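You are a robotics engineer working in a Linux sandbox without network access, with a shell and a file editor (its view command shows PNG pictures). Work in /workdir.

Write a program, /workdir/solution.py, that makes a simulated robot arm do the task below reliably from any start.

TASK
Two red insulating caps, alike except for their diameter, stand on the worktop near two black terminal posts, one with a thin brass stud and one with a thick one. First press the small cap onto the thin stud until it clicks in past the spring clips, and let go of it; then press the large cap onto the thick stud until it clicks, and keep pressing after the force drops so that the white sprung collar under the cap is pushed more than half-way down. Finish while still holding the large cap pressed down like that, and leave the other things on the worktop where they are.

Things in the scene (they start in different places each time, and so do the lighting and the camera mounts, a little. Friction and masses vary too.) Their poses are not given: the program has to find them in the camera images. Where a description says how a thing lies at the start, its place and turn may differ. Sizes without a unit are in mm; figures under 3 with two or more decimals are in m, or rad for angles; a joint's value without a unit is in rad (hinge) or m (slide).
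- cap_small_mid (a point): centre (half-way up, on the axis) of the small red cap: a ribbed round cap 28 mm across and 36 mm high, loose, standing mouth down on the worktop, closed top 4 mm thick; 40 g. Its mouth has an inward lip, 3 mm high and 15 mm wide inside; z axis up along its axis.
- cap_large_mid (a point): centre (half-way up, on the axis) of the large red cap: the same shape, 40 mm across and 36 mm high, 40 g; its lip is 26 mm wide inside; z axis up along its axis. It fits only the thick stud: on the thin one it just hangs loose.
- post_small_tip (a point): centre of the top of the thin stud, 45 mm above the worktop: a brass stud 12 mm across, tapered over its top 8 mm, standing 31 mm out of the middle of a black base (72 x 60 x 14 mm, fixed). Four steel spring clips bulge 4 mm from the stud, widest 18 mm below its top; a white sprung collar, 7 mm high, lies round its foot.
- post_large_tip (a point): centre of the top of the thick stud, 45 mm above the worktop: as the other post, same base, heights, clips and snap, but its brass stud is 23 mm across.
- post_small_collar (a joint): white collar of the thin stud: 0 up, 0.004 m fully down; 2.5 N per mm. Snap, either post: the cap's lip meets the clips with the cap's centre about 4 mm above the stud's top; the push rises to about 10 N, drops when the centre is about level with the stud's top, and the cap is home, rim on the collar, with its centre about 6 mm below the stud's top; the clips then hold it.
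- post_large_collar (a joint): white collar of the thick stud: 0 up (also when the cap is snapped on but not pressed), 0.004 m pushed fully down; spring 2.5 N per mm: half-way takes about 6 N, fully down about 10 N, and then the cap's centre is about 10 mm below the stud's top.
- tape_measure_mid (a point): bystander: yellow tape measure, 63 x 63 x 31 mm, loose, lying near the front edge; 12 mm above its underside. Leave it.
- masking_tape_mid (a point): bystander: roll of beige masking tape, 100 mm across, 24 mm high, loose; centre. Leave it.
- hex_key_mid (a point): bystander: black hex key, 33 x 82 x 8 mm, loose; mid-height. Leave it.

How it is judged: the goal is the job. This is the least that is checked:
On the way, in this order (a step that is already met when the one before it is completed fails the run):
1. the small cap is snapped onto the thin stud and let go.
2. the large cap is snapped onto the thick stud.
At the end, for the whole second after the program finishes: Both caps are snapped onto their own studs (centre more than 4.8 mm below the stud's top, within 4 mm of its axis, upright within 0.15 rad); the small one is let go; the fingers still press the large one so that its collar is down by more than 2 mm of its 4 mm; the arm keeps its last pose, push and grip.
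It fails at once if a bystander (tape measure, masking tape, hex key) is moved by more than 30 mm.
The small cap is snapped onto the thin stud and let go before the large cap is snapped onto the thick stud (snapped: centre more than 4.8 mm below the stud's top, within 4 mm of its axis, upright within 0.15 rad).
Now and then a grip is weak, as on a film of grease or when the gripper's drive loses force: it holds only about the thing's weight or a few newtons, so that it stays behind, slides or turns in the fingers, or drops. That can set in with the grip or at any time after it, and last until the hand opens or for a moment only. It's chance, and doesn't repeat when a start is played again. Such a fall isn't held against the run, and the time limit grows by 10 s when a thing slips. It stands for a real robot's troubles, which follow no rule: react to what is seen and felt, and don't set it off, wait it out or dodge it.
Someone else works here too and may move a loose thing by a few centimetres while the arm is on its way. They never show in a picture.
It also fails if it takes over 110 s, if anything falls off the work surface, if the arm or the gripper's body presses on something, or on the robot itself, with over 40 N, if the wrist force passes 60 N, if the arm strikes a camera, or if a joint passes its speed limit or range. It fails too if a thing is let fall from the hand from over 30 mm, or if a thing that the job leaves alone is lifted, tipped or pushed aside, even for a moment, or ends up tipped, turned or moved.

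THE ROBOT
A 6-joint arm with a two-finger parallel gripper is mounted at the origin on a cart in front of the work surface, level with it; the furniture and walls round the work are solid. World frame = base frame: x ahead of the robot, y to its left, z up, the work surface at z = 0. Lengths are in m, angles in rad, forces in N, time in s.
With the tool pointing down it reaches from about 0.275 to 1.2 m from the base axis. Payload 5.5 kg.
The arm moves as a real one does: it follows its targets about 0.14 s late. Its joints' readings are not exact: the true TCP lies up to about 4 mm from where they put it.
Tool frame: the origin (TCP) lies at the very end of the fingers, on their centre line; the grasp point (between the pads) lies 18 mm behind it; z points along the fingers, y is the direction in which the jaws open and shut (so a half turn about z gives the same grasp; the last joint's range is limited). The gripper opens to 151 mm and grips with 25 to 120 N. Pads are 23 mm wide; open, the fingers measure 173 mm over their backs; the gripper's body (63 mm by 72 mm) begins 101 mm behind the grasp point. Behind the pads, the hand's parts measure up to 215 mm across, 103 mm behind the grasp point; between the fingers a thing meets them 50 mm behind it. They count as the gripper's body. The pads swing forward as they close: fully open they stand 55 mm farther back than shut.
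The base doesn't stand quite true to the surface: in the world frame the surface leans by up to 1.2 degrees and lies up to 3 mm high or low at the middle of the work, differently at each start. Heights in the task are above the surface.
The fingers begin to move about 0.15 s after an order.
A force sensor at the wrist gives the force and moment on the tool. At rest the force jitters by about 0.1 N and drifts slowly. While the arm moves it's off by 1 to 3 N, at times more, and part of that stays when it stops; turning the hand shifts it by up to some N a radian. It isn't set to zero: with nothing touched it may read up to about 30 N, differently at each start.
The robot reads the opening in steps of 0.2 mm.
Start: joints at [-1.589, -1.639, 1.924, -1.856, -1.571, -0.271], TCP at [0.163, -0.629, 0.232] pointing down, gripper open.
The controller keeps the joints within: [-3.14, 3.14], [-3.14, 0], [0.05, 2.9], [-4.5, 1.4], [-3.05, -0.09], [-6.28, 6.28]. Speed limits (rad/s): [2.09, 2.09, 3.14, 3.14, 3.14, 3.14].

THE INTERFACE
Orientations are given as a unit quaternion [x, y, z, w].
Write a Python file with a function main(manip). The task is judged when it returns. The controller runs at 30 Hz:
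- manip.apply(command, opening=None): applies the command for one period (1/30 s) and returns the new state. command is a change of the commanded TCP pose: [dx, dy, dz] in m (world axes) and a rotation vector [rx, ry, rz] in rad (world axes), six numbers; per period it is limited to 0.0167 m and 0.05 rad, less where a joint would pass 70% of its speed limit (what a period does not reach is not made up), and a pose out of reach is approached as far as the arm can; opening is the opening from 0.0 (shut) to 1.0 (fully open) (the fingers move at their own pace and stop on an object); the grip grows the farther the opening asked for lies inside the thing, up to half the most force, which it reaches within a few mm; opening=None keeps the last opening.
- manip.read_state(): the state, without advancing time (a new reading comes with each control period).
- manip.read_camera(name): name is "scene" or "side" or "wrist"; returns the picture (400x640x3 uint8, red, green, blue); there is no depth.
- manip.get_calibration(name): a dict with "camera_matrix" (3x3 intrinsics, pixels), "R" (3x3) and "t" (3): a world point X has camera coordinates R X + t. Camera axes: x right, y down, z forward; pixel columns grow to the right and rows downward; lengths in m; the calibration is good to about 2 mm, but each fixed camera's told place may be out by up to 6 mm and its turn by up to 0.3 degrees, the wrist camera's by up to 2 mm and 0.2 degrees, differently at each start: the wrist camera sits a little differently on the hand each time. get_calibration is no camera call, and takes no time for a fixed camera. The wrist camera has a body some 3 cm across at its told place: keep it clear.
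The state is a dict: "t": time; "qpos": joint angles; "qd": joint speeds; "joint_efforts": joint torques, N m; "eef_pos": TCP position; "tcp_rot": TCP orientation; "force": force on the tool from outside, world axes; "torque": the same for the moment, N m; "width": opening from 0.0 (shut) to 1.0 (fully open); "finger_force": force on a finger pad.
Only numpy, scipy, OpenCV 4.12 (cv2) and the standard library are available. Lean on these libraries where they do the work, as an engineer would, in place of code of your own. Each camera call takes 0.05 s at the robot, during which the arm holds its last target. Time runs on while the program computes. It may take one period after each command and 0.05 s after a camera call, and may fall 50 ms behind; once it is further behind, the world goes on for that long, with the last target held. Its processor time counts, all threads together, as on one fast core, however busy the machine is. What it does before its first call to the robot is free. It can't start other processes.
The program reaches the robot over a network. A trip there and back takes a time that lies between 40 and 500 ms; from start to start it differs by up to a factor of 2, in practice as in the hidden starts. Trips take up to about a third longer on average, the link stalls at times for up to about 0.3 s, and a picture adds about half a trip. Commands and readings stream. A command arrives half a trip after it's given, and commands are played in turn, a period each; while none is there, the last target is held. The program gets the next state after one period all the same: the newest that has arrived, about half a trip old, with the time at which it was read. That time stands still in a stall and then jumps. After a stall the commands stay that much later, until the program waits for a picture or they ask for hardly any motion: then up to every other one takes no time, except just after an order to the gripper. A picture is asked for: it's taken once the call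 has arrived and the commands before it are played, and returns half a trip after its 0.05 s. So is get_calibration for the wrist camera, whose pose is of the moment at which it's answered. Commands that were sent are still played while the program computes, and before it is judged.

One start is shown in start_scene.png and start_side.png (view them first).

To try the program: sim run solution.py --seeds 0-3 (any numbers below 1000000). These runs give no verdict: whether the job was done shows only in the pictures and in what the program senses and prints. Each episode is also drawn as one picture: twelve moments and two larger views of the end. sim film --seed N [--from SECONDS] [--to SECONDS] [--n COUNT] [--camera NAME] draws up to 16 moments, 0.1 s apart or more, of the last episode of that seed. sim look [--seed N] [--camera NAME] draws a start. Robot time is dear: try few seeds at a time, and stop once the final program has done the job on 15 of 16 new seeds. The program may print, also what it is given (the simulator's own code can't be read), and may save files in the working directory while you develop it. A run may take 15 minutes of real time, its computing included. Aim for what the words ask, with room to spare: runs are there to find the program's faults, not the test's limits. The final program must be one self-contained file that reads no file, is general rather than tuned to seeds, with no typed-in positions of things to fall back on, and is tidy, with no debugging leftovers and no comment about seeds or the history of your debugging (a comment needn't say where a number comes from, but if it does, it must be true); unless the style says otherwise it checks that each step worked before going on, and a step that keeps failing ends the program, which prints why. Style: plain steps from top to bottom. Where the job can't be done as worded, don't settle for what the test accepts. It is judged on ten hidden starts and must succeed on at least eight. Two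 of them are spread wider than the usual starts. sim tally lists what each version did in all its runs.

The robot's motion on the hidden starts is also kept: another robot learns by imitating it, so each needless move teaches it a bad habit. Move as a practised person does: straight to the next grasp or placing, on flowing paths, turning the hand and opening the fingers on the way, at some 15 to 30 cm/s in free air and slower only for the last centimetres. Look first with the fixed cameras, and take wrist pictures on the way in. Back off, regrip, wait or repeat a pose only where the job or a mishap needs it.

View /workdir/start_scene.png

View /workdir/start_side.png

```bash
cd /workdir; ls -la; sim --help; sim run --help; sim look --help; sim film --help; nproc; python3 -c "import cv2,scipy,sys;print(cv2.__version__,scipy.__version__,sys.version)"
```

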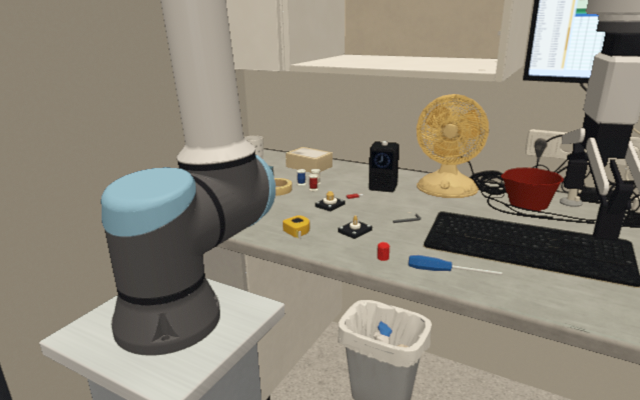

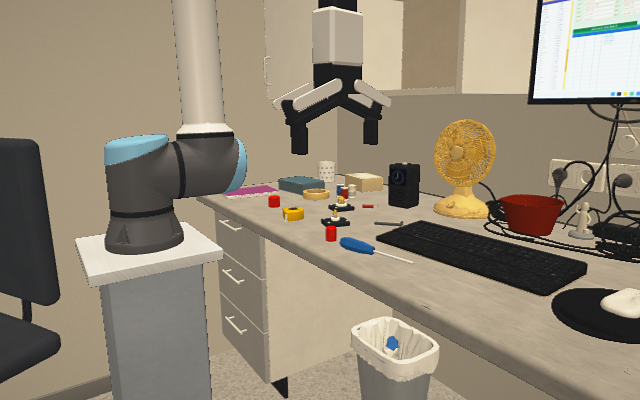

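```text
total 628
drwxr-xr-x  3 agent agent   4096 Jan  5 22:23 .
drwxr-xr-x 23 root  root    4096 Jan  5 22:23 ..
drwxr-xr-x  2 agent agent   4096 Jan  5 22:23 pics
-rw-r--r--  1 agent agent 298468 Jan  1  1970 start_scene.png
-rw-r--r--  1 agent agent 328781 Jan  1  1970 start_side.png
usage: sim [-h] {run,look,film,tally} ...

positional arguments:
  {run,look,film,tally}

options:
  -h, --help            show this help message and exit
usage: sim run [-h] [--seeds SEEDS] [--film] program

positional arguments:
  program

options:
  -h, --help     show this help message and exit
  --seeds SEEDS
  --film
usage: sim look [-h] [--seed SEED] [--camera CAMERA]

options:
  -h, --help       show this help message and exit
  --seed SEED
  --camera CAMERA
usage: sim film [-h] [--seed SEED] [--from START] [--to STOP] [--n N]
                [--camera CAMERA]

options:
  -h, --help       show this help message and exit
  --seed SEED
  --from START
  --to STOP
  --n N
  --camera CAMERA
4
4.12.0 1.16.1 3.13.15 (main, Aug  5 2026, 12:25:43) [GCC 15.3.0]
```

```bash
cd /workdir; for s in 0 1 2; do sim look --seed $s; done; sim look --seed 0 --camera wrist; ls -la pics; sim tally
```

```text
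picture: /workdir/pics/look_1.png
picture: /workdir/pics/look_2.png
picture: /workdir/pics/look_3.png
picture: /workdir/pics/look_4.png
total 1160
drwxr-xr-x 2 agent agent   4096 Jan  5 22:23 .
drwxr-xr-x 3 agent agent   4096 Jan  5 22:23 ..
-rw-r--r-- 1 agent agent 294811 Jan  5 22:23 look_1.png
-rw-r--r-- 1 agent agent 293931 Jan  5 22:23 look_2.png
-rw-r--r-- 1 agent agent 305182 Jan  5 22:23 look_3.png
-rw-r--r-- 1 agent agent 280244 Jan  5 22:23 look_4.png
no runs yet
```

```bash
cd /workdir; python3 -c "
import cv2,numpy as np
a=[cv2.imread(f'pics/look_{i}.png') for i in (1,2,3,4)]
print([x.shape for x in a])
cv2.imwrite('m.png',np.vstack([np.hstack(a[:2]),np.hstack(a[2:])]))"
```

View /workdir/m.png

```text
[(400, 640, 3), (400, 640, 3), (400, 640, 3), (400, 640, 3)]
```

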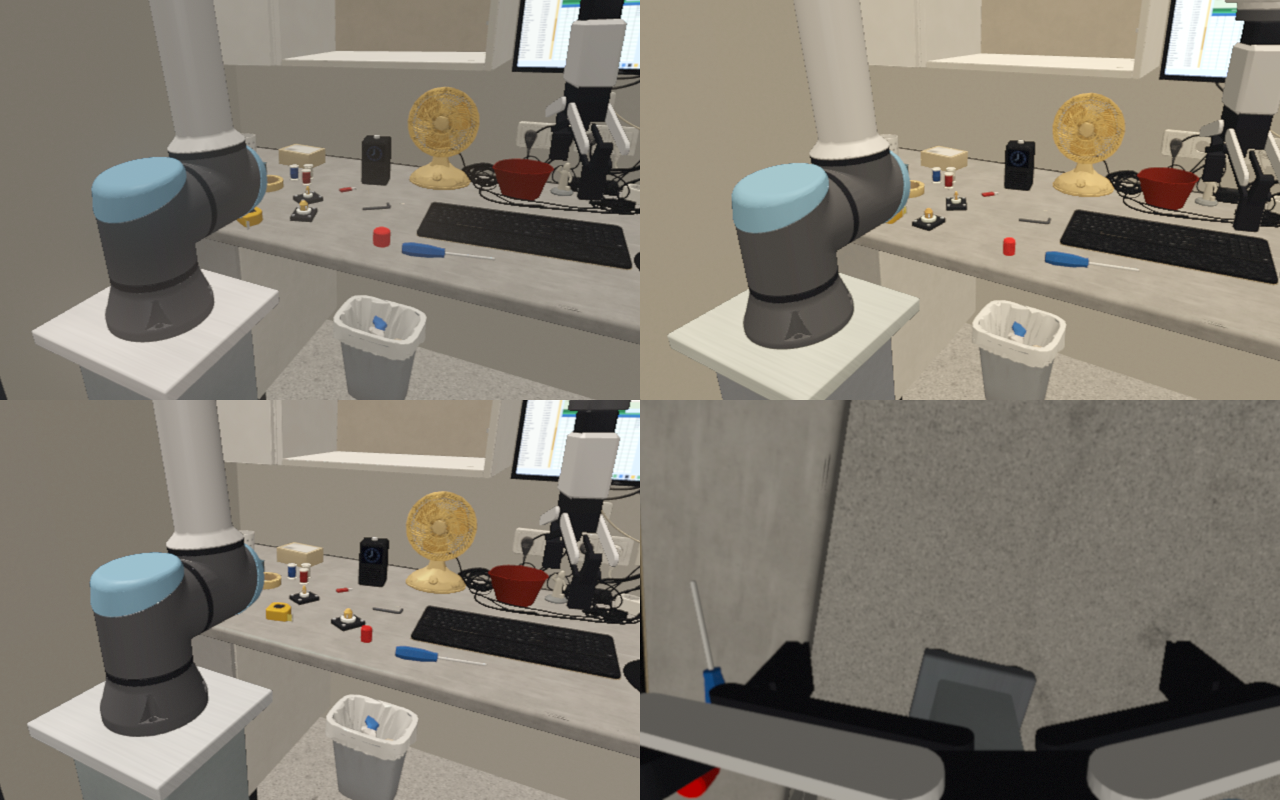

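```bash
cd /workdir; mkdir -p d; cat > p0.py <<'E'
import numpy as np, cv2, pickle, time
def main(m):
    np.set_printoptions(precision=4,suppress=True)
    s=m.read_state(); print(s)
    out={'s':s}
    for n in ('scene','side','wrist'):
        im=m.read_camera(n); print(n,m.read_state()['t']); c=m.get_calibration(n); print(m.read_state()['t'],c, -np.array(c['R']).T@np.array(c['t']))
        out[n]=(im,c)
    for i in range(5): print(m.apply(np.zeros(6))['t'])
    pickle.dump(out,open('d/p0_%d.pkl'%(time.time()*1000),'wb'))
E
sim run p0.py --seeds 0; ls d; for s in 0 1 2 3 4 5 6 7 8 9 10 11; do sim look --seed $s --camera side; done
```

```text
seed 0: ran (2.72 s)
  peaks (forces smoothed over 0.04 s; joint_speed as a share of its limit): {'wrist_N': 0.03, 'joint_speed': 0.0}
  printed:
    {'t': 0.0, 'qpos': array([-1.589 , -1.6387,  1.9242, -1.8563, -1.5708, -0.271 ]), 'qd': array([ 0.0007, -0.0001, -0.0009, -0.0004,  0.0001, -0.0003]), 'joint_efforts': array([ -0.2936, -39.0573, -47.3649,  -4.6102,   0.0049,   0.022 ]), 'eef_pos': array([ 0.1626, -0.6294,  0.232 ]), 'tcp_rot': array([ 0.7906, -0.6123, -0.    ,  0.    ]), 'force': array([  4.1653,   8.0924, -13.5604]), 'torque': array([ 0.2795, -0.0099,  0.0807]), 'finger_force': 0.0, 'width': 1.0002851458885942}
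    scene 0.2167
    0.2167 {'camera_matrix': array([[463.6121,   0.    , 319.0569],
           [  0.    , 463.6121, 197.7045],
           [  0.    ,   0.    ,   1.    ]]), 'R': array([[ 0.4685, -0.8825, -0.0407],
           [-0.3315, -0.133 , -0.934 ],
           [ 0.8189,  0.4511, -0.3549]]), 't': array([-0.2919,  0.2115,  0.8599])} [-0.4973 -0.6173  0.4908]
    side 0.5583
    0.5583 {'camera_matrix': array([[434.0802,   0.    , 323.6736],
           [  0.    , 434.0802, 193.5788],
           [  0.    ,   0.    ,   1.    ]]), 'R': array([[ 0.8271, -0.5613, -0.0297],
           [-0.1329, -0.1439, -0.9806],
           [ 0.5462,  0.815 , -0.1936]]), 't': array([-0.4513,  0.1207,  1.1065])} [-0.2151 -1.1378  0.3192]
    wrist 0.875
    1.0333 {'camera_matrix': array([[429.7267,   0.    , 318.1704],
           [  0.    , 429.7267, 199.8841],
           [  0.    ,   0.    ,   1.    ]]), 'R': array([[-0.9682, -0.2501,  0.0001],
           [-0.2378,  0.921 ,  0.3086],
           [-0.0773,  0.2988, -0.9512]]), 't': array([0.0118, 0.5569, 0.659 ])} [ 0.1948 -0.7068  0.4549]
    1.0583
    1.0833
    1.1417
    1.175
    1.1833
seed 0 drawn, picture: /workdir/pics/film_1_0.png
1 run
p0_1799187848553.pkl
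picture: /workdir/pics/look_5.png
picture: /workdir/pics/look_6.png
picture: /workdir/pics/look_7.png
picture: /workdir/pics/look_8.png
picture: /workdir/pics/look_9.png
picture: /workdir/pics/look_10.png
picture: /workdir/pics/look_11.png
picture: /workdir/pics/look_12.png
picture: /workdir/pics/look_13.png
picture: /workdir/pics/look_14.png
picture: /workdir/pics/look_15.png
picture: /workdir/pics/look_16.png
```

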